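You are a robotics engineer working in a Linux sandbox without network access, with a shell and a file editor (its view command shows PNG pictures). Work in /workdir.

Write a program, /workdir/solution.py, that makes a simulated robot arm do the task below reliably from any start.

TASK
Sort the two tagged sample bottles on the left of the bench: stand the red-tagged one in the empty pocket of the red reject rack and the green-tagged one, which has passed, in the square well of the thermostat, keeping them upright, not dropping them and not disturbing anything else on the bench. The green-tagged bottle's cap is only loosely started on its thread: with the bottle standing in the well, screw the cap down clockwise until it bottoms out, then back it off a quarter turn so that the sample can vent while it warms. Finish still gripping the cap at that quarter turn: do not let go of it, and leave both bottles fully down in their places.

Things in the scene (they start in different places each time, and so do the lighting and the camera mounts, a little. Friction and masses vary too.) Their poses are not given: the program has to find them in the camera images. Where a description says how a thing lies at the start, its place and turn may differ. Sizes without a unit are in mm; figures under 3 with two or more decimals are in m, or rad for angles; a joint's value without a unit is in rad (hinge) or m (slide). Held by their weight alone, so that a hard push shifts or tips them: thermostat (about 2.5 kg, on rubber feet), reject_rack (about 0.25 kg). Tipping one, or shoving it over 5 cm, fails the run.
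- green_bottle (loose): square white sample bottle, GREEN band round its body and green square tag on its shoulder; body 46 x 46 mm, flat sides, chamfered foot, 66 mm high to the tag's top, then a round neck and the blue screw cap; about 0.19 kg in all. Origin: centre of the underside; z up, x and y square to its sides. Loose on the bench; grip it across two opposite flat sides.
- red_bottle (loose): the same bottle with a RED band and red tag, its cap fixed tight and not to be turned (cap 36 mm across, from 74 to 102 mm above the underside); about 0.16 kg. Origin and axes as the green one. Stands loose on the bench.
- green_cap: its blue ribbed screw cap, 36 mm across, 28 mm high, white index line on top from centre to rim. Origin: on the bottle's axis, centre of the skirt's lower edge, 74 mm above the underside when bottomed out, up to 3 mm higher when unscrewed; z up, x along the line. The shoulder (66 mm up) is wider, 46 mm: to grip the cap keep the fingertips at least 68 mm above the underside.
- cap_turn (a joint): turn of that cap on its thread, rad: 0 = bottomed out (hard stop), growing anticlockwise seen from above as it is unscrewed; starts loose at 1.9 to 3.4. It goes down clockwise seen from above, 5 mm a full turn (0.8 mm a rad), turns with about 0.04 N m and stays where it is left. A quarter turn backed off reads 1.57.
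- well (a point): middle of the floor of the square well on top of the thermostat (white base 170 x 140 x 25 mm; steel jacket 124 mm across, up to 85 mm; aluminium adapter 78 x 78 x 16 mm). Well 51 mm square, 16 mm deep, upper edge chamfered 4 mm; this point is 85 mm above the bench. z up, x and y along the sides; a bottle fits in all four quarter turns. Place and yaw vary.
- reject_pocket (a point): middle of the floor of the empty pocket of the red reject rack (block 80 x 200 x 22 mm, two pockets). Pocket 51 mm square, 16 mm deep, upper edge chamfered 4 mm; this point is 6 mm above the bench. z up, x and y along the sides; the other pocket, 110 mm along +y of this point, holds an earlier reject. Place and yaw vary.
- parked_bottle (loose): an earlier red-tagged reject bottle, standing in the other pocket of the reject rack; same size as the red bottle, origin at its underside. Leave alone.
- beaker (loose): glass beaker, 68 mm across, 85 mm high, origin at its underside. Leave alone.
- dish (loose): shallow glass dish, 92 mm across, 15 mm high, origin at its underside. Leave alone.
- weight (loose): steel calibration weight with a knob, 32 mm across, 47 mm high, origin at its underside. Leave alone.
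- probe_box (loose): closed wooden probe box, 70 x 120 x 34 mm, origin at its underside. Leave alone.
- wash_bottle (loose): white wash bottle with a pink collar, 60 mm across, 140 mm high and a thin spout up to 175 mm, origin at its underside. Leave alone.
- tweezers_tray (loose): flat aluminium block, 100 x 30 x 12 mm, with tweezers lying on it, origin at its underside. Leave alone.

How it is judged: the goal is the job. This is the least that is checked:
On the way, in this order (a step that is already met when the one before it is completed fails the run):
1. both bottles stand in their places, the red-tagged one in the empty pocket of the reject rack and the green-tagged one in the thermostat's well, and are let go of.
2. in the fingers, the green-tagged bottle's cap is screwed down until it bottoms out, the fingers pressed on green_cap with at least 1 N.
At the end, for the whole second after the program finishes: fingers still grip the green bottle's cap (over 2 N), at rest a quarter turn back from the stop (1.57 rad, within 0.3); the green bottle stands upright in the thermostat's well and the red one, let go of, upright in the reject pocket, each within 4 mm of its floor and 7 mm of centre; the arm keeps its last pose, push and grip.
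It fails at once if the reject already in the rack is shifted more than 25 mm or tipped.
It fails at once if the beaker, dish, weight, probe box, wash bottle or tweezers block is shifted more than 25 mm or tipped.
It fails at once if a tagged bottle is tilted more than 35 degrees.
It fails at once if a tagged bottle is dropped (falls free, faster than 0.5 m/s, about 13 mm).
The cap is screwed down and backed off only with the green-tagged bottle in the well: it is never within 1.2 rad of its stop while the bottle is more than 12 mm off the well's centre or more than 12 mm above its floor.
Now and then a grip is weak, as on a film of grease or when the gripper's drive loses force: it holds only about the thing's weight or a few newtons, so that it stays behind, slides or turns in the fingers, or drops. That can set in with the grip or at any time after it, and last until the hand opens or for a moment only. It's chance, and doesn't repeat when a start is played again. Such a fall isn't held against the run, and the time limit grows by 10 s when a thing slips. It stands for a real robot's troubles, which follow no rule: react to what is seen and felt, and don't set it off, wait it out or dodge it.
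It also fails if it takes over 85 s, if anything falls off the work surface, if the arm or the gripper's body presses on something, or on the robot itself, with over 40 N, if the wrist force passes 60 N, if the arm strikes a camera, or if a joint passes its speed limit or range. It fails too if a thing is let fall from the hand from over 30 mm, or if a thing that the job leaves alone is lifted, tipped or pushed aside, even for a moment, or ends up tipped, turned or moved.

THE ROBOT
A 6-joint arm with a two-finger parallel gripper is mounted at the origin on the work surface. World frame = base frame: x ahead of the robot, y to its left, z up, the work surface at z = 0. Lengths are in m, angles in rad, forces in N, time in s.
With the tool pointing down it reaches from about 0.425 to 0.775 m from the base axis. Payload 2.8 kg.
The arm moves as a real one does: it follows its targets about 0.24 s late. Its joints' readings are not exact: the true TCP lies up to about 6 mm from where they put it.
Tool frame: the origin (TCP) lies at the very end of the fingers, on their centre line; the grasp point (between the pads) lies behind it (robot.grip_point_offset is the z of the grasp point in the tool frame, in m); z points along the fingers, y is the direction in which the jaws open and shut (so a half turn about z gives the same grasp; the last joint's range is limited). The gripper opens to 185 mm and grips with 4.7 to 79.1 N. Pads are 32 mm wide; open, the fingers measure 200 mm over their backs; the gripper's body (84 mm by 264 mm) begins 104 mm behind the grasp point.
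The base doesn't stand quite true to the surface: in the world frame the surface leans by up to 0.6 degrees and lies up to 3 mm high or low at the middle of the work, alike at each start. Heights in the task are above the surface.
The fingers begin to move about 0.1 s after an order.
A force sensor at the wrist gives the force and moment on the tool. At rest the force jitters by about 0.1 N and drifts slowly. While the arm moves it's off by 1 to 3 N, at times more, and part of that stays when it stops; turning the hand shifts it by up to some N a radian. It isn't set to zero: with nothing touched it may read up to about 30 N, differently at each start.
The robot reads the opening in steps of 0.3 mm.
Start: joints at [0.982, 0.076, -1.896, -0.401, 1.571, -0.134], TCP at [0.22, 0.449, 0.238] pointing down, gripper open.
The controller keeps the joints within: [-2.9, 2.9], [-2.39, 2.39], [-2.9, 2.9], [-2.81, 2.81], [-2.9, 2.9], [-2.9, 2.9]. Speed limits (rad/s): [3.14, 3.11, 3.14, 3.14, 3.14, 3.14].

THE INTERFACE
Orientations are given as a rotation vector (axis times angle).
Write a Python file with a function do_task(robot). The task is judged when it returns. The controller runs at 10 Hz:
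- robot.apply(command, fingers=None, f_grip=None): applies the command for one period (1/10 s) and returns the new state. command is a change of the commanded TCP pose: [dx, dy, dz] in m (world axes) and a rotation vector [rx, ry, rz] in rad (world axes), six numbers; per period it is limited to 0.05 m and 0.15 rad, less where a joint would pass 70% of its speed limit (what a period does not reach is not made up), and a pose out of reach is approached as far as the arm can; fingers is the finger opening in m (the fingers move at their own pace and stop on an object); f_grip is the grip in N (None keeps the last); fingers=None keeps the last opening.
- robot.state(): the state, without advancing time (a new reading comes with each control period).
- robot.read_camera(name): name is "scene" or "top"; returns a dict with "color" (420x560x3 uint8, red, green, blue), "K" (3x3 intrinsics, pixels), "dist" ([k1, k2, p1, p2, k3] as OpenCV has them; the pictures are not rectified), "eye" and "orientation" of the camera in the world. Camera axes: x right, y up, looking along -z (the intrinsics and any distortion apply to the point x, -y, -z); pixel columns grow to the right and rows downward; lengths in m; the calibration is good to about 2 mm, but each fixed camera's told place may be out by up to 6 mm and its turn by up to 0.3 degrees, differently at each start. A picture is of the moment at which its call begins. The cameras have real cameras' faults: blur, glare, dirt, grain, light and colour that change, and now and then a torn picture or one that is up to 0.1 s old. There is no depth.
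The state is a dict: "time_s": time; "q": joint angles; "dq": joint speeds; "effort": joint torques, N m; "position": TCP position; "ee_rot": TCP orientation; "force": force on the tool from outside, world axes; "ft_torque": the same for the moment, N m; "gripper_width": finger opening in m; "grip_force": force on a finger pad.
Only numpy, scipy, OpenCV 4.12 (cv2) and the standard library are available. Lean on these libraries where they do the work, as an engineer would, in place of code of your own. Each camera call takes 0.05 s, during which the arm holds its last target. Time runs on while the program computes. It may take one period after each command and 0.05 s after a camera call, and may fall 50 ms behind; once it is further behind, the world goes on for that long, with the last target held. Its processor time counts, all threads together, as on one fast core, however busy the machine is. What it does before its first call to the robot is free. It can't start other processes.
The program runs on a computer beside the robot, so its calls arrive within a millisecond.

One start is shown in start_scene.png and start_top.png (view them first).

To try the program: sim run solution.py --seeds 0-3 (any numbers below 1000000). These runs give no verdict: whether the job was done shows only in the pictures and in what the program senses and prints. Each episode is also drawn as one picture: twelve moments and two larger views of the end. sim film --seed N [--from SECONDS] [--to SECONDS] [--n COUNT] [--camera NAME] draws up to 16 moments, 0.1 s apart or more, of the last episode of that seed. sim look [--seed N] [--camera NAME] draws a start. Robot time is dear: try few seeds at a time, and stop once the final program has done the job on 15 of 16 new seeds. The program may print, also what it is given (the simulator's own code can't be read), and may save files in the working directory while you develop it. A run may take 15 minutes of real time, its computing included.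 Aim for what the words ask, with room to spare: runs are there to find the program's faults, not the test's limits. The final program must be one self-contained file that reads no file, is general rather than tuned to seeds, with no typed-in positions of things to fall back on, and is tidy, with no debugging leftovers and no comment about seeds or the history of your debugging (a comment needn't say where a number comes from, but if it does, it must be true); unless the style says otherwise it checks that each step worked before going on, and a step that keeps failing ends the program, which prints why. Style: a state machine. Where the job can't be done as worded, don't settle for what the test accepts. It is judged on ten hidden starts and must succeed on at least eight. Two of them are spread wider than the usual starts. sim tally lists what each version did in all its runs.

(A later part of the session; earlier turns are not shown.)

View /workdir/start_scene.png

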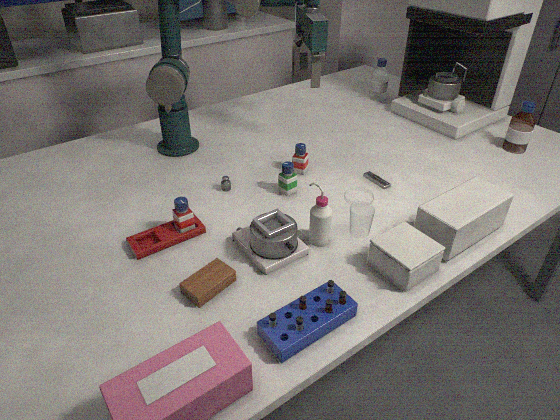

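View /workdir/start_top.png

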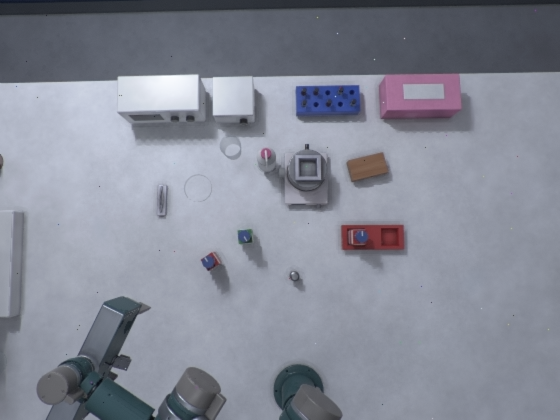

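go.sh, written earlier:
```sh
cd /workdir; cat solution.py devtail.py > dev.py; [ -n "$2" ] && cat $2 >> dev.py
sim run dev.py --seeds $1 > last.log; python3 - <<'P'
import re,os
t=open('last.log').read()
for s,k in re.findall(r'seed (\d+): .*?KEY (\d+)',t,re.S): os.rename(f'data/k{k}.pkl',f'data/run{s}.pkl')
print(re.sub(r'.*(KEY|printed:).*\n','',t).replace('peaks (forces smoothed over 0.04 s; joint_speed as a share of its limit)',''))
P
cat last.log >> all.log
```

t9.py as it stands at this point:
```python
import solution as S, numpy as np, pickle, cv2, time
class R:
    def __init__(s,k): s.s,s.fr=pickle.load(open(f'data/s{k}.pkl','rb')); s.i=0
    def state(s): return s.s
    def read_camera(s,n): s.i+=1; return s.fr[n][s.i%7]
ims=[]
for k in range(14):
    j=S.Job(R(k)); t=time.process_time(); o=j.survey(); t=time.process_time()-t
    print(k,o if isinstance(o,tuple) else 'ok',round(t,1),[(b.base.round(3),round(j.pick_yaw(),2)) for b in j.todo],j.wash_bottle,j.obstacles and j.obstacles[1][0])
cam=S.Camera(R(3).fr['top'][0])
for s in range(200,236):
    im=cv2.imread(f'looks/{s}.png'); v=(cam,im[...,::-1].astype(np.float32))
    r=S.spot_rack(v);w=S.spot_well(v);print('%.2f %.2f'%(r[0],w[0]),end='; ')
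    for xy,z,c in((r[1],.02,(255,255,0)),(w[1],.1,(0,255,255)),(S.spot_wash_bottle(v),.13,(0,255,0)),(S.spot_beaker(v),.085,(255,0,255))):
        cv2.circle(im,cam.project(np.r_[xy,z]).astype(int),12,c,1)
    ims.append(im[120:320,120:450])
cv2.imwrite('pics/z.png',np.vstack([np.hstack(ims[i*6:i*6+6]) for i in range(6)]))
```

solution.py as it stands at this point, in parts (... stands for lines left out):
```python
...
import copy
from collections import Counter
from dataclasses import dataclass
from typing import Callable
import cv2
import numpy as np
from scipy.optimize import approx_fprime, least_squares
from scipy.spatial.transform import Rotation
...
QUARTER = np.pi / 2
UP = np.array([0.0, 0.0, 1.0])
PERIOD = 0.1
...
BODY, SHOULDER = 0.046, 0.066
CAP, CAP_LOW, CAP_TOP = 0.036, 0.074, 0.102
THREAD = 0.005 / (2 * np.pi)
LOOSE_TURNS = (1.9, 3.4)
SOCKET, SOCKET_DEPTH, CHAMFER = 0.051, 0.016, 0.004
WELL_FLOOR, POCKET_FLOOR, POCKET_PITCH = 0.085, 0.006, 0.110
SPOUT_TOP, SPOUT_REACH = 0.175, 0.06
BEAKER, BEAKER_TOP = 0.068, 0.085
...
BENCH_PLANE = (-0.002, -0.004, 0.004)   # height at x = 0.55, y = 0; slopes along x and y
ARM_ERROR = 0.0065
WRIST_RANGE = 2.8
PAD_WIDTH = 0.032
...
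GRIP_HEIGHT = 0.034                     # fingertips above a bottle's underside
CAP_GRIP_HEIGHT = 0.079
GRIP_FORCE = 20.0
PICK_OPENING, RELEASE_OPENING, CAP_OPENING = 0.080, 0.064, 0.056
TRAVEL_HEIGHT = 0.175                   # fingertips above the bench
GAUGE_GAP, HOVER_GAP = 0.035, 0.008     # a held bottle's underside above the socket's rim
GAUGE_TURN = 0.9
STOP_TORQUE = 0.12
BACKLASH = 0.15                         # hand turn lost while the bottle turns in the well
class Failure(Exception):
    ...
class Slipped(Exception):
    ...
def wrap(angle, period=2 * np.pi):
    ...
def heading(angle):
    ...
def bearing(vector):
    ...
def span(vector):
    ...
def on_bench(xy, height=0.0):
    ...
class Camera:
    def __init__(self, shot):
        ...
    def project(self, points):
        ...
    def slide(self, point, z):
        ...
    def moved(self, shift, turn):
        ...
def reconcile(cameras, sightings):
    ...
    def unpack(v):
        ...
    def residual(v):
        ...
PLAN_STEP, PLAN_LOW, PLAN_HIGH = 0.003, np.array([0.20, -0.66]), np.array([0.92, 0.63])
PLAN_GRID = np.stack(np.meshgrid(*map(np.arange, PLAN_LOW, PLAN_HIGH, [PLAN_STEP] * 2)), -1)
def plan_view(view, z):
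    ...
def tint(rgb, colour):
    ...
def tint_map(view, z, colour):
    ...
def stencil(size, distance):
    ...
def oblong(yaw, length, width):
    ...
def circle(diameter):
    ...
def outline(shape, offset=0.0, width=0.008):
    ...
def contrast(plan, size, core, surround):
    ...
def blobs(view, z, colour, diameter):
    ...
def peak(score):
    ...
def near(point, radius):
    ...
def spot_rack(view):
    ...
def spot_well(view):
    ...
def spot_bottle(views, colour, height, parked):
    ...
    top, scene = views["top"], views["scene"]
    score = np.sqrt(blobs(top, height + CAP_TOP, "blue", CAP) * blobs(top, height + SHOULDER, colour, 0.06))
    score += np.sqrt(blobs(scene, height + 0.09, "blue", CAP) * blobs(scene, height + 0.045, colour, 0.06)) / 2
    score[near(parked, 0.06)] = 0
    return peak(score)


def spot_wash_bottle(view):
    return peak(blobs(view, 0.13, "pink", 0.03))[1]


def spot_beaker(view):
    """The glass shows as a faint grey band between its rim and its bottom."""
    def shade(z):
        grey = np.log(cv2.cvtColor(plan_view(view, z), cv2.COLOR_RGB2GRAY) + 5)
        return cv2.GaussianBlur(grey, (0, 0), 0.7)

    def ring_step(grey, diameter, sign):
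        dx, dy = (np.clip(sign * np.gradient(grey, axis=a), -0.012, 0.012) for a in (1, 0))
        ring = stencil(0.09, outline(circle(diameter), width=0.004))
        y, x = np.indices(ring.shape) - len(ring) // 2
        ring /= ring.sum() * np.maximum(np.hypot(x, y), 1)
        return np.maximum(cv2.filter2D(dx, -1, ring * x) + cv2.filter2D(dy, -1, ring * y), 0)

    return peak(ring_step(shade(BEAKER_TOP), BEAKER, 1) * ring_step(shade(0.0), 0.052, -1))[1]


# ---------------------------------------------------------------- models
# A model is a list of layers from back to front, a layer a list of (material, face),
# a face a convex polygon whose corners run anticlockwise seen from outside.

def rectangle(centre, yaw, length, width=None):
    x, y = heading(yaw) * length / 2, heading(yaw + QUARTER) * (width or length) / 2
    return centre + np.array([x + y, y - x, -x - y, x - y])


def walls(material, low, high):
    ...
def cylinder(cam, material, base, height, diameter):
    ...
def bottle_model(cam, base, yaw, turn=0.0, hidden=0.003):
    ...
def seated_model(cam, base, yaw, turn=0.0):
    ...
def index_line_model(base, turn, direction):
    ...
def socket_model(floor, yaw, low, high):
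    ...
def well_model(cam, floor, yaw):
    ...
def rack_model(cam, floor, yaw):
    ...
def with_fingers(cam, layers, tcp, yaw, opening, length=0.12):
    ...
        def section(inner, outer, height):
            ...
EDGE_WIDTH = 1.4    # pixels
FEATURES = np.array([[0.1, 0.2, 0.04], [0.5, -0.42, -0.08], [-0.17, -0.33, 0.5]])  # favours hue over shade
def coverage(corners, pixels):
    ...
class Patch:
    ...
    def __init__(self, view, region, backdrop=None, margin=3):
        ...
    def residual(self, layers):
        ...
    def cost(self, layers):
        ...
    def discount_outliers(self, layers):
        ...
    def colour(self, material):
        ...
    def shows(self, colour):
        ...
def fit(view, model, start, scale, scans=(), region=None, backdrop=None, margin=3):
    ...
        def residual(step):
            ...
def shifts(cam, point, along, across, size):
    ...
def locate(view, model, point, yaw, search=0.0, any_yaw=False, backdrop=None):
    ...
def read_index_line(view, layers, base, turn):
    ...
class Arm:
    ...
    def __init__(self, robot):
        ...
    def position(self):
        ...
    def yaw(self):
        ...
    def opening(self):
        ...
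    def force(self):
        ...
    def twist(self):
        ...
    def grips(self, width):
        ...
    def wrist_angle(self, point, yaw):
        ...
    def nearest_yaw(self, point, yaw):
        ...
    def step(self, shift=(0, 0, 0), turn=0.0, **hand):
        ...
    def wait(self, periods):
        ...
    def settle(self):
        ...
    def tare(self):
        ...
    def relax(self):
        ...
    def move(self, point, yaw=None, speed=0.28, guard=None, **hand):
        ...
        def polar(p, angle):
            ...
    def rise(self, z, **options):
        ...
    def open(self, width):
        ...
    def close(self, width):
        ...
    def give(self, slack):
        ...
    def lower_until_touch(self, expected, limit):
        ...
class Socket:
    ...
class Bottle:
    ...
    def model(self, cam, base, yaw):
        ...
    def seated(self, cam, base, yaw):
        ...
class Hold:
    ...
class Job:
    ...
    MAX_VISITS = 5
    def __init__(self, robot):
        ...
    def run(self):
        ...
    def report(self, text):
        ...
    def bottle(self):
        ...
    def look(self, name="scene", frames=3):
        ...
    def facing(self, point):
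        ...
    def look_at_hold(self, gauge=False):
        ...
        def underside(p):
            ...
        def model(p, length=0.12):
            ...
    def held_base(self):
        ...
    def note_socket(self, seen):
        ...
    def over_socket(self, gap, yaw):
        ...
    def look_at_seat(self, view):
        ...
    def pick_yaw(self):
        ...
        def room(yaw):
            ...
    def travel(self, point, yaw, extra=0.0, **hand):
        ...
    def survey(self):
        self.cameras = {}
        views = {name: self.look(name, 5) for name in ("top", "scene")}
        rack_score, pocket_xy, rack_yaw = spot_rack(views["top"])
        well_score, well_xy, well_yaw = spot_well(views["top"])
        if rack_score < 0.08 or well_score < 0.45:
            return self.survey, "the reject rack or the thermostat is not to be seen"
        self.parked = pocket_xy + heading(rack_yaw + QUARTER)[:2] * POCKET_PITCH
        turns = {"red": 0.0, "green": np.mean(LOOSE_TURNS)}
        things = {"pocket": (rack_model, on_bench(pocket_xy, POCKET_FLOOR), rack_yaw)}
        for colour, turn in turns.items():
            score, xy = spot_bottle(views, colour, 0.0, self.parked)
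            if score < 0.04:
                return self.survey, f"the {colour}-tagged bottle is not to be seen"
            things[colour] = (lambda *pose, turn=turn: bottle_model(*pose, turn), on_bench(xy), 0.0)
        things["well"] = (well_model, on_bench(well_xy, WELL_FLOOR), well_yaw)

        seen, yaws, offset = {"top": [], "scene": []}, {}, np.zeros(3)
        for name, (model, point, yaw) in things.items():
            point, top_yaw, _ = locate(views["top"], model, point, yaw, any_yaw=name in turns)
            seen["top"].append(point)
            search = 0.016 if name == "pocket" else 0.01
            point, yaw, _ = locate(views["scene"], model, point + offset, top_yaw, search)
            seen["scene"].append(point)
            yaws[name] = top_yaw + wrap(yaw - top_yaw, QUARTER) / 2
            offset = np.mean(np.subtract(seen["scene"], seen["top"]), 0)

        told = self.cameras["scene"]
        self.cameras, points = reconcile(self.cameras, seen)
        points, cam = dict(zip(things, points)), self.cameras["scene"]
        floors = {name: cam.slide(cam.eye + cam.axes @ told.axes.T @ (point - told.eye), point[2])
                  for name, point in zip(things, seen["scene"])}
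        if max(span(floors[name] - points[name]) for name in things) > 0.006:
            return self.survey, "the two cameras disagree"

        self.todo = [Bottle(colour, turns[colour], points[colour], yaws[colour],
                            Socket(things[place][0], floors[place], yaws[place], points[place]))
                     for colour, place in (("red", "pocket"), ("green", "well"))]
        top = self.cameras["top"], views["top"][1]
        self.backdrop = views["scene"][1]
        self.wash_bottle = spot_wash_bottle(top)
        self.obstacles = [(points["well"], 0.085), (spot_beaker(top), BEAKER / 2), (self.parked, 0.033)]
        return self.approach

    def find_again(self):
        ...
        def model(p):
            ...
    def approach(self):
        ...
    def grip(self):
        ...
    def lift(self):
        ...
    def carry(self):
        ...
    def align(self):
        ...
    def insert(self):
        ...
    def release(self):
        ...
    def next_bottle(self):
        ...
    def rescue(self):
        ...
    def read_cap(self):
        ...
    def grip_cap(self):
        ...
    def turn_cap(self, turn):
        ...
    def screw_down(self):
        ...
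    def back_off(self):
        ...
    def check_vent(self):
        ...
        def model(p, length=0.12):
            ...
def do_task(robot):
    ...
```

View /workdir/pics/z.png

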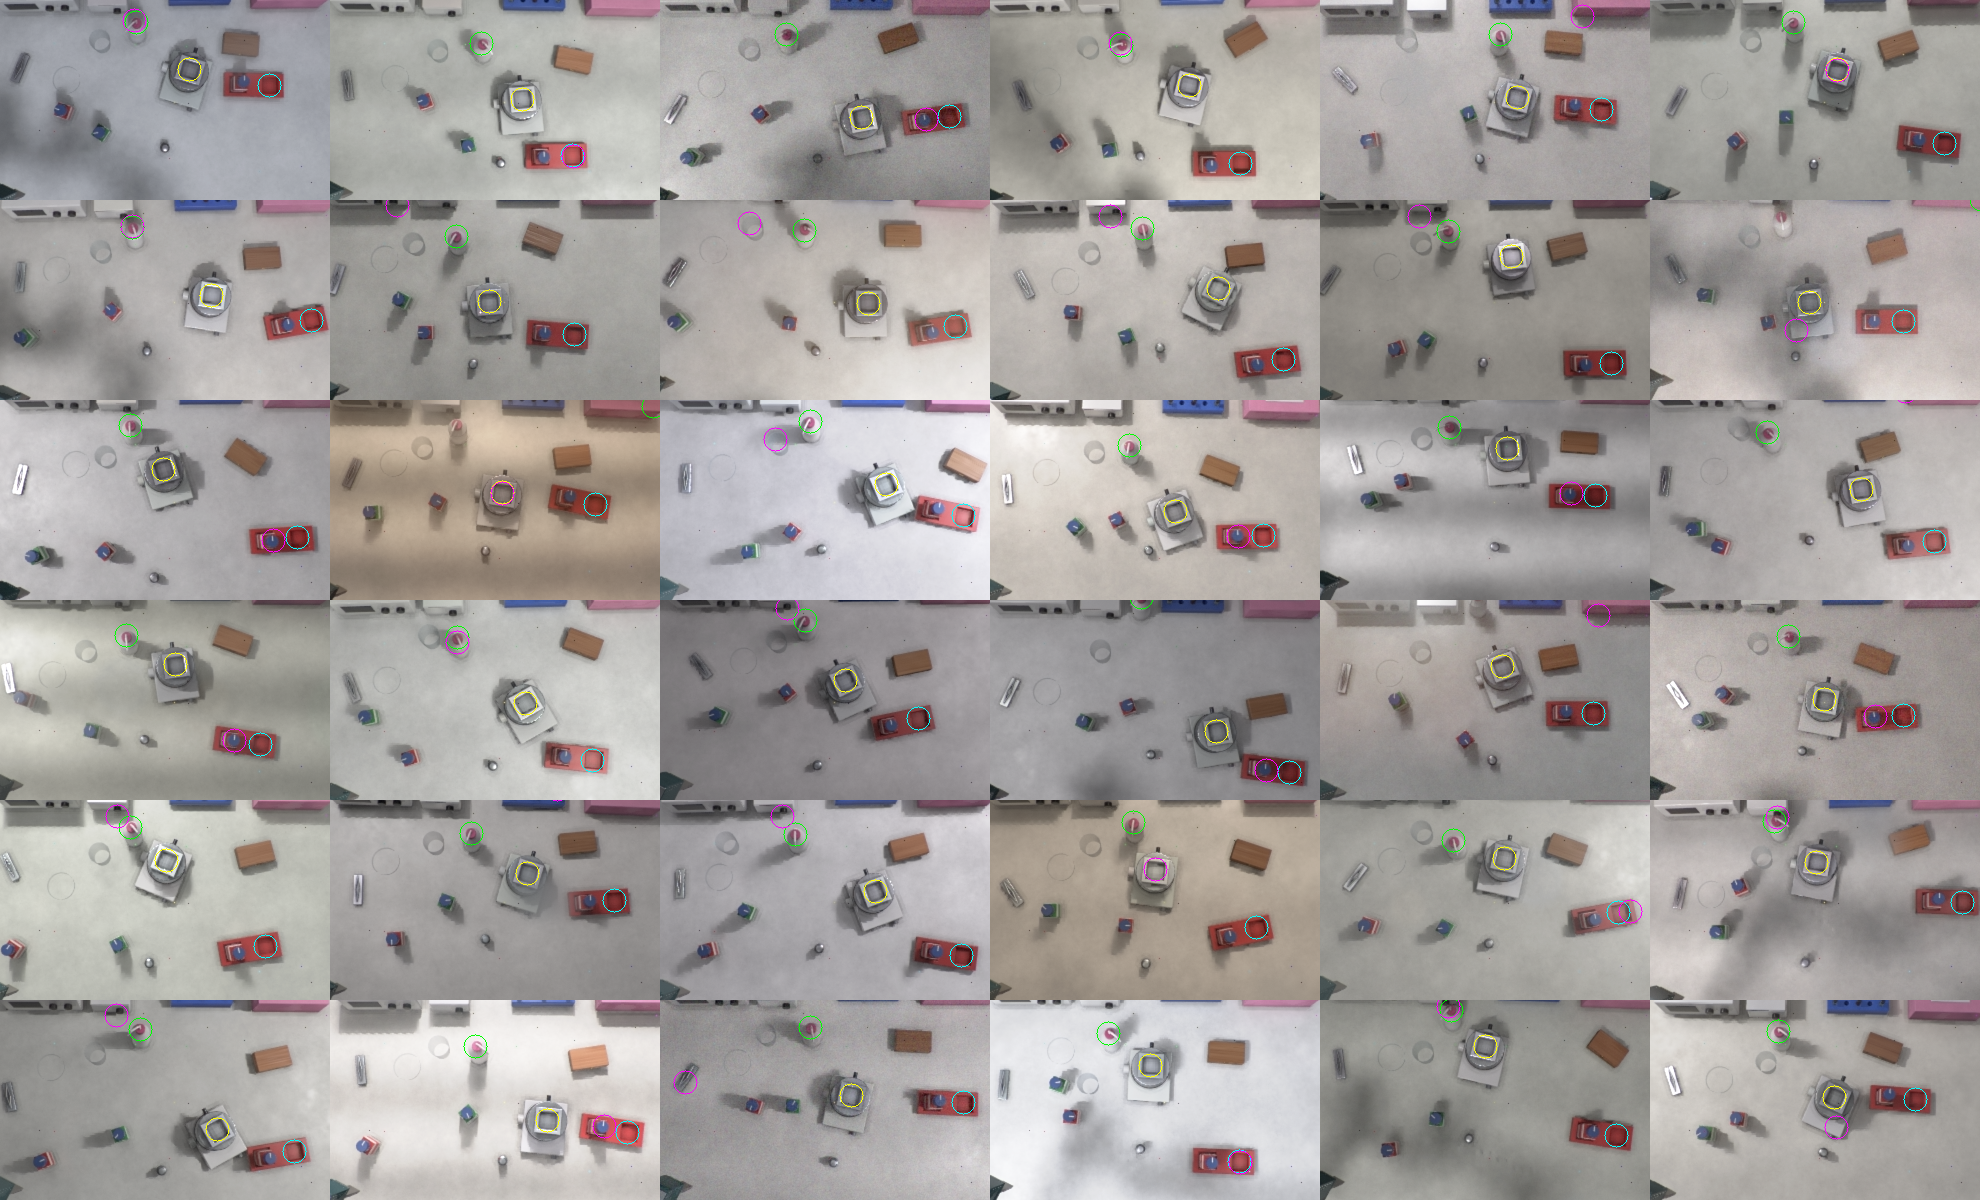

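```bash
cd /workdir; python3 - <<'E'
s=open('solution.py').read()
a=s.index('def spot_wash_bottle'); b=s.index('# ---------------------------------------------------------------- models')
s=s[:a]+'''def spot_wash_bottle(view):
    """A small pink collar with nothing pink round it."""
    pink = tint_map(view, 0.13, "pink")
    pink = cv2.blur(pink, (7, 7)) - cv2.dilate(cv2.blur(pink, (3, 3)), stencil(0.1, outline(circle(0.08))).astype(np.uint8))
    return peak(pink)[1]


def spot_beaker(view):
    """The glass is a faint grey disc, a little darker than the bench all round its rim."""
    grey = np.log(cv2.cvtColor(plan_view(view, BEAKER_TOP), cv2.COLOR_RGB2GRAY) + 5)
    steps = []
    for angle in np.arange(12) * np.pi / 6:
        def arc(radius):
            ring, (c, s, _) = outline(circle(2 * radius), width=0.005), heading(angle)
            return lambda x, y: np.maximum(ring(x, y), abs(c * y - s * x) - 0.27 * (c * x + s * y))

        steps.append(contrast(grey, 0.09, arc(BEAKER / 2 + 0.004), arc(BEAKER / 2 - 0.003)))
    disc = stencil(0.07, circle(0.06)).astype(np.uint8)
    smooth = cv2.blur(grey, (3, 3))
    faint = cv2.morphologyEx(smooth, cv2.MORPH_GRADIENT, disc) < 0.3
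    return peak(np.sort(steps, axis=0)[2] * faint)[1]


'''+s[b:]
open('solution.py','w').write(s)
E
export OMP_NUM_THREADS=1 OPENBLAS_NUM_THREADS=1; python3 t9.py | sed 's/\[(array.*))\]//'
```

View /workdir/pics/z.png

```text
0 ok 4.3  [0.809 0.066] [0.83  0.012]
1 ok 4.1  [0.785 0.075] [0.698 0.237]
2 ok 3.9  [0.779 0.15 ] [0.758 0.264]
3 ok 3.2  [0.785 0.072] [0.731 0.216]
4 ok 3.0  [0.773 0.108] [0.704 0.216]
5 ok 3.0  [0.8   0.096] [0.815 0.027]
6 ok 3.8  [0.659 0.162] [0.746 0.198]
7 ok 4.0  [0.773 0.078] [0.728 0.171]
8 ok 3.6  [0.785 0.075] [0.713 0.195]
9 ok 2.6  [0.782 0.132] [0.788 0.075]
10 ok 3.0  [0.797 0.105] [0.845 0.048]
11 ok 3.2  [0.728 0.081] [ 0.401 -0.258]
12 ok 3.1  [0.8   0.099] [0.779 0.189]
13 ok 3.1  [0.827 0.03 ] [ 0.812 -0.033]
0.24 0.82; 0.25 0.83; 0.25 0.82; 0.25 0.84; 0.24 0.82; 0.24 0.83; 0.23 0.81; 0.24 0.80; 0.22 0.84; 0.24 0.72; 0.24 0.75; 0.24 0.79; 0.23 0.71; 0.25 0.76; 0.24 0.81; 0.25 0.83; 0.25 0.75; 0.24 0.82; 0.25 0.68; 0.24 0.85; 0.25 0.79; 0.25 0.72; 0.24 0.87; 0.25 0.83; 0.24 0.83; 0.23 0.79; 0.25 0.82; 0.24 0.73; 0.18 0.77; 0.24 0.83; 0.25 0.82; 0.25 0.80; 0.25 0.57; 0.26 0.73; 0.25 0.76; 0.24 0.74;
```

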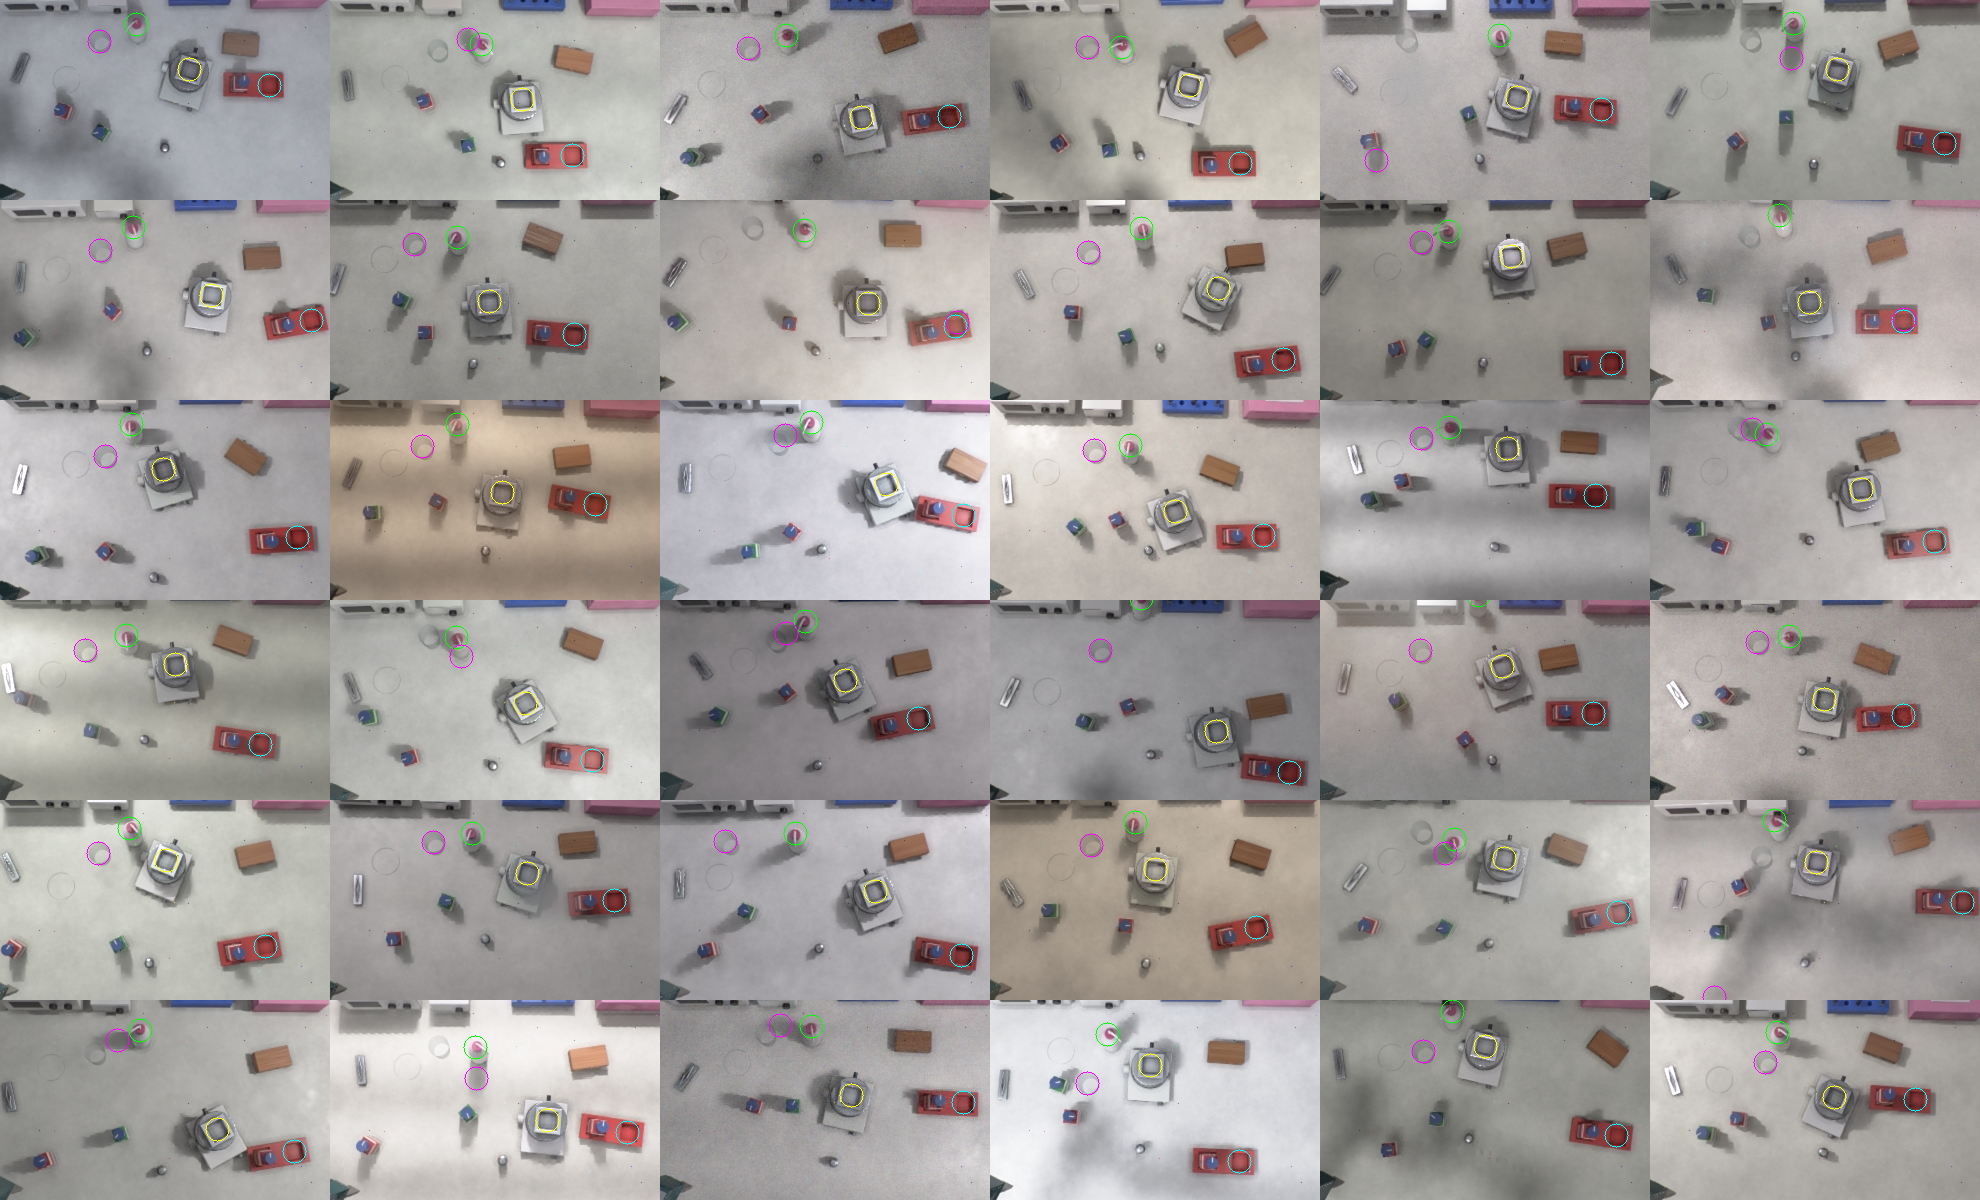

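```bash
cd /workdir; python3 - <<'E'
s=open('solution.py').read()
a=s.index('def spot_wash_bottle'); b=s.index('# ---------------------------------------------------------------- models')
s=s[:a]+'''def spot_wash_bottle(view):
    """A small pink collar with nothing pink round it."""
    pink = tint_map(view, 0.13, "pink")
    ring = stencil(0.1, outline(circle(0.08))).astype(np.uint8)
    return peak(cv2.blur(pink, (7, 7)) - cv2.dilate(cv2.blur(pink, (3, 3)), ring))[1]


def spot_beaker(view, bottles):
    """Places beside the bottles that look like the beaker: a faint grey wall round a lighter bottom."""
    rim, bottom = (np.log(cv2.cvtColor(plan_view(view, z), cv2.COLOR_RGB2GRAY) + 5) for z in (BEAKER_TOP, 0))

    def arc(diameter, angle):
        ring, (c, s, _) = outline(circle(diameter), width=0.005), heading(angle)
        return lambda x, y: np.maximum(ring(x, y), abs(c * y - s * x) - 0.4 * (c * x + s * y))

    darker = [contrast(rim, 0.09, arc(BEAKER + 0.008, a), arc(BEAKER - 0.006, a)) for a in np.arange(8) * np.pi / 4]
    lighter = contrast(bottom, 0.09, outline(circle(0.04)), outline(circle(0.06), width=0.005))
    score = np.minimum(np.sort(darker, axis=0)[1], 2 * lighter)
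    for base in bottles:
        score[near(base, 0.07)] = 0
    return [xy for value, xy in (peak(score * near(base, 0.14)) for base in bottles) if value > 0.012]


'''+s[b:]
s=s.replace('''        self.obstacles = [(points["well"], 0.085), (spot_beaker(top), BEAKER / 2), (self.parked, 0.033)]
''','''        self.obstacles = [(points["well"], 0.085), (self.parked, 0.033)]
        self.obstacles += [(xy, BEAKER / 2) for xy in spot_beaker(top, [b.base for b in self.todo])]
''')
open('solution.py','w').write(s)
E
export OMP_NUM_THREADS=1 OPENBLAS_NUM_THREADS=1; python3 - <<'E'
import solution as S, numpy as np, pickle, cv2
cam=S.Camera(pickle.load(open('data/s3.pkl','rb'))[1]['top'][0])
for s in range(200,236):
    im=cv2.imread(f'looks/{s}.png'); v=(cam,im[...,::-1].astype(np.float32))
    r=S.spot_rack(v);pk=r[1]+S.heading(r[2]+S.QUARTER)[:2]*.11
    bs=[S.spot_bottle(dict(top=v,scene=v),c,0,pk)[1] for c in('red','green')]
    print(s,[np.round(cam.project(np.r_[b,.085])-[120,120]) for b in S.spot_beaker(v,bs)],end='; ')
E
bash go.sh 0-1
```

```text
200 []; 201 []; 202 [array([ 52., 157.])]; 203 [array([ 62., 118.])]; 204 [array([ 59., 162.]), array([181., 101.])]; 205 [array([164.,  83.])]; 206 []; 207 []; 208 [array([10., 79.])]; 209 [array([ 88., 133.])]; 210 []; 211 [array([151., 147.]), array([27., 70.])]; 212 [array([ 58., 156.]), array([ 56., 158.])]; 213 [array([19., 79.])]; 214 []; 215 [array([164., 118.])]; 216 [array([ 70., 109.]), array([ 70., 109.])]; 217 [array([ 24., 118.])]; 218 []; 219 [array([23., 87.])]; 220 [array([166.,  89.]), array([45., 74.])]; 221 []; 222 [array([165., 158.])]; 223 []; 224 [array([ -3., 189.])]; 225 []; 226 [array([ 28., 165.])]; 227 [array([163.,  91.]), array([20., 91.])]; 228 [array([32., 87.])]; 229 []; 230 []; 231 [array([ 36., 170.])]; 232 [array([170.,  90.])]; 233 []; 234 []; 235 [array([ 78., 142.]), array([ 78., 142.])]; seed 0: ran (56.72 s, 2.97 s of it while the program computed)
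  : {'wrist_N': 21.82, 'joint_speed': 0.52}
     13.0 s    carry off [ 1.1 -3.4 52.6] hang 34.7 vis 39.5 fwd -1.4 handeye [ 1.  -2.3]
     14.8 s    align off [-0.6 -0.4 24.9] hang 34.7 vis 39.5 fwd -1.4 handeye [ 1.  -2.1]
     18.4 s    insert off [ 1.2  0.  -0.7] hang 34.7 vis 39.6 fwd -1.4 handeye [ 0.7 -2.2]
     20.2 s    seat [ 2.9 -1. ] yaw 0.00
     20.2 s  the red-tagged bottle stands in its place
     31.8 s    carry off [ 3.  -6.2 52.5] hang 34.8 vis 40.2 fwd -7.3 handeye [ 2.1 -1.1]
     35.3 s    align off [ 1.  -0.2 24.8] hang 34.8 vis 42.4 fwd -7.3 handeye [ 2.8 -1.7]
     37.6 s    insert off [-0.3  0.1 10. ] hang 34.8 vis 43.5 fwd -7.3 handeye [ 2.8 -1.6]
     37.6 s  insert: the bottle stopped 10 mm above the floor
     38.6 s    align off [-0.1 -0.1 24.3] hang 34.8 vis 42.3 fwd -7.3 handeye [ 2.8 -1.6]
     42.1 s    insert off [0.3 0.6 0.1] hang 34.8 vis 41.8 fwd -7.3 handeye [ 2.9 -1.6]
     44.0 s    seat [0.2 0.4] yaw 0.03
     44.0 s  the green-tagged bottle stands in its place
     44.0 s    seat [0.2 0.4] yaw 0.02
     44.0 s    predicted turn 2.23 stopdir 2.6609433610016113
     51.7 s  the cap has bottomed out after 2.25 rad
     54.9 s  done: the index line shows the cap 1.49 rad back from its stop
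seed 1: ran (51.38 s, 3.23 s of it while the program computed)
  : {'wrist_N': 20.28, 'joint_speed': 0.38}
     13.1 s    carry off [ 2.1 -0.2 53.1] hang 34.8 vis 41.1 fwd -2.8 handeye [4.1 0.8]
     14.8 s    align off [-0.5  0.4 24.9] hang 34.8 vis 41.8 fwd -2.8 handeye [3.3 0.8]
     18.4 s    insert off [ 0.7 -0.8 -0.1] hang 34.8 vis 42.2 fwd -2.8 handeye [3.2 0.7]
     20.3 s    seat [ 1.8 -1.5] yaw -0.01
     20.3 s  the red-tagged bottle stands in its place
     30.1 s    carry off [ 2.8  5.1 52.4] hang 34.8 vis 41.1 fwd -3.7 handeye [2.2 1.1]
     31.8 s    align off [ 0.6  1.1 25.2] hang 34.8 vis 42.1 fwd -3.7 handeye [2.2 1.8]
     35.2 s    insert off [ 2.1 -1.1  0.5] hang 34.8 vis 42.6 fwd -3.7 handeye [3.6 0.8]
     37.1 s    seat [ 2.2 -1.3] yaw 0.02
     37.1 s  the green-tagged bottle stands in its place
     37.1 s    seat [ 2.2 -1.3] yaw 0.02
     37.1 s    predicted turn 2.34 stopdir 0.44897648048433436
     45.7 s  screw_down: the resistance did not last
     46.4 s  the cap has bottomed out after 0.05 rad
     49.6 s  done: the index line shows the cap 1.54 rad back from its stop
seed 0 drawn, picture: /workdir/pics/film_17_0.png
seed 1 drawn, picture: /workdir/pics/film_17_1.png
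2 run
```

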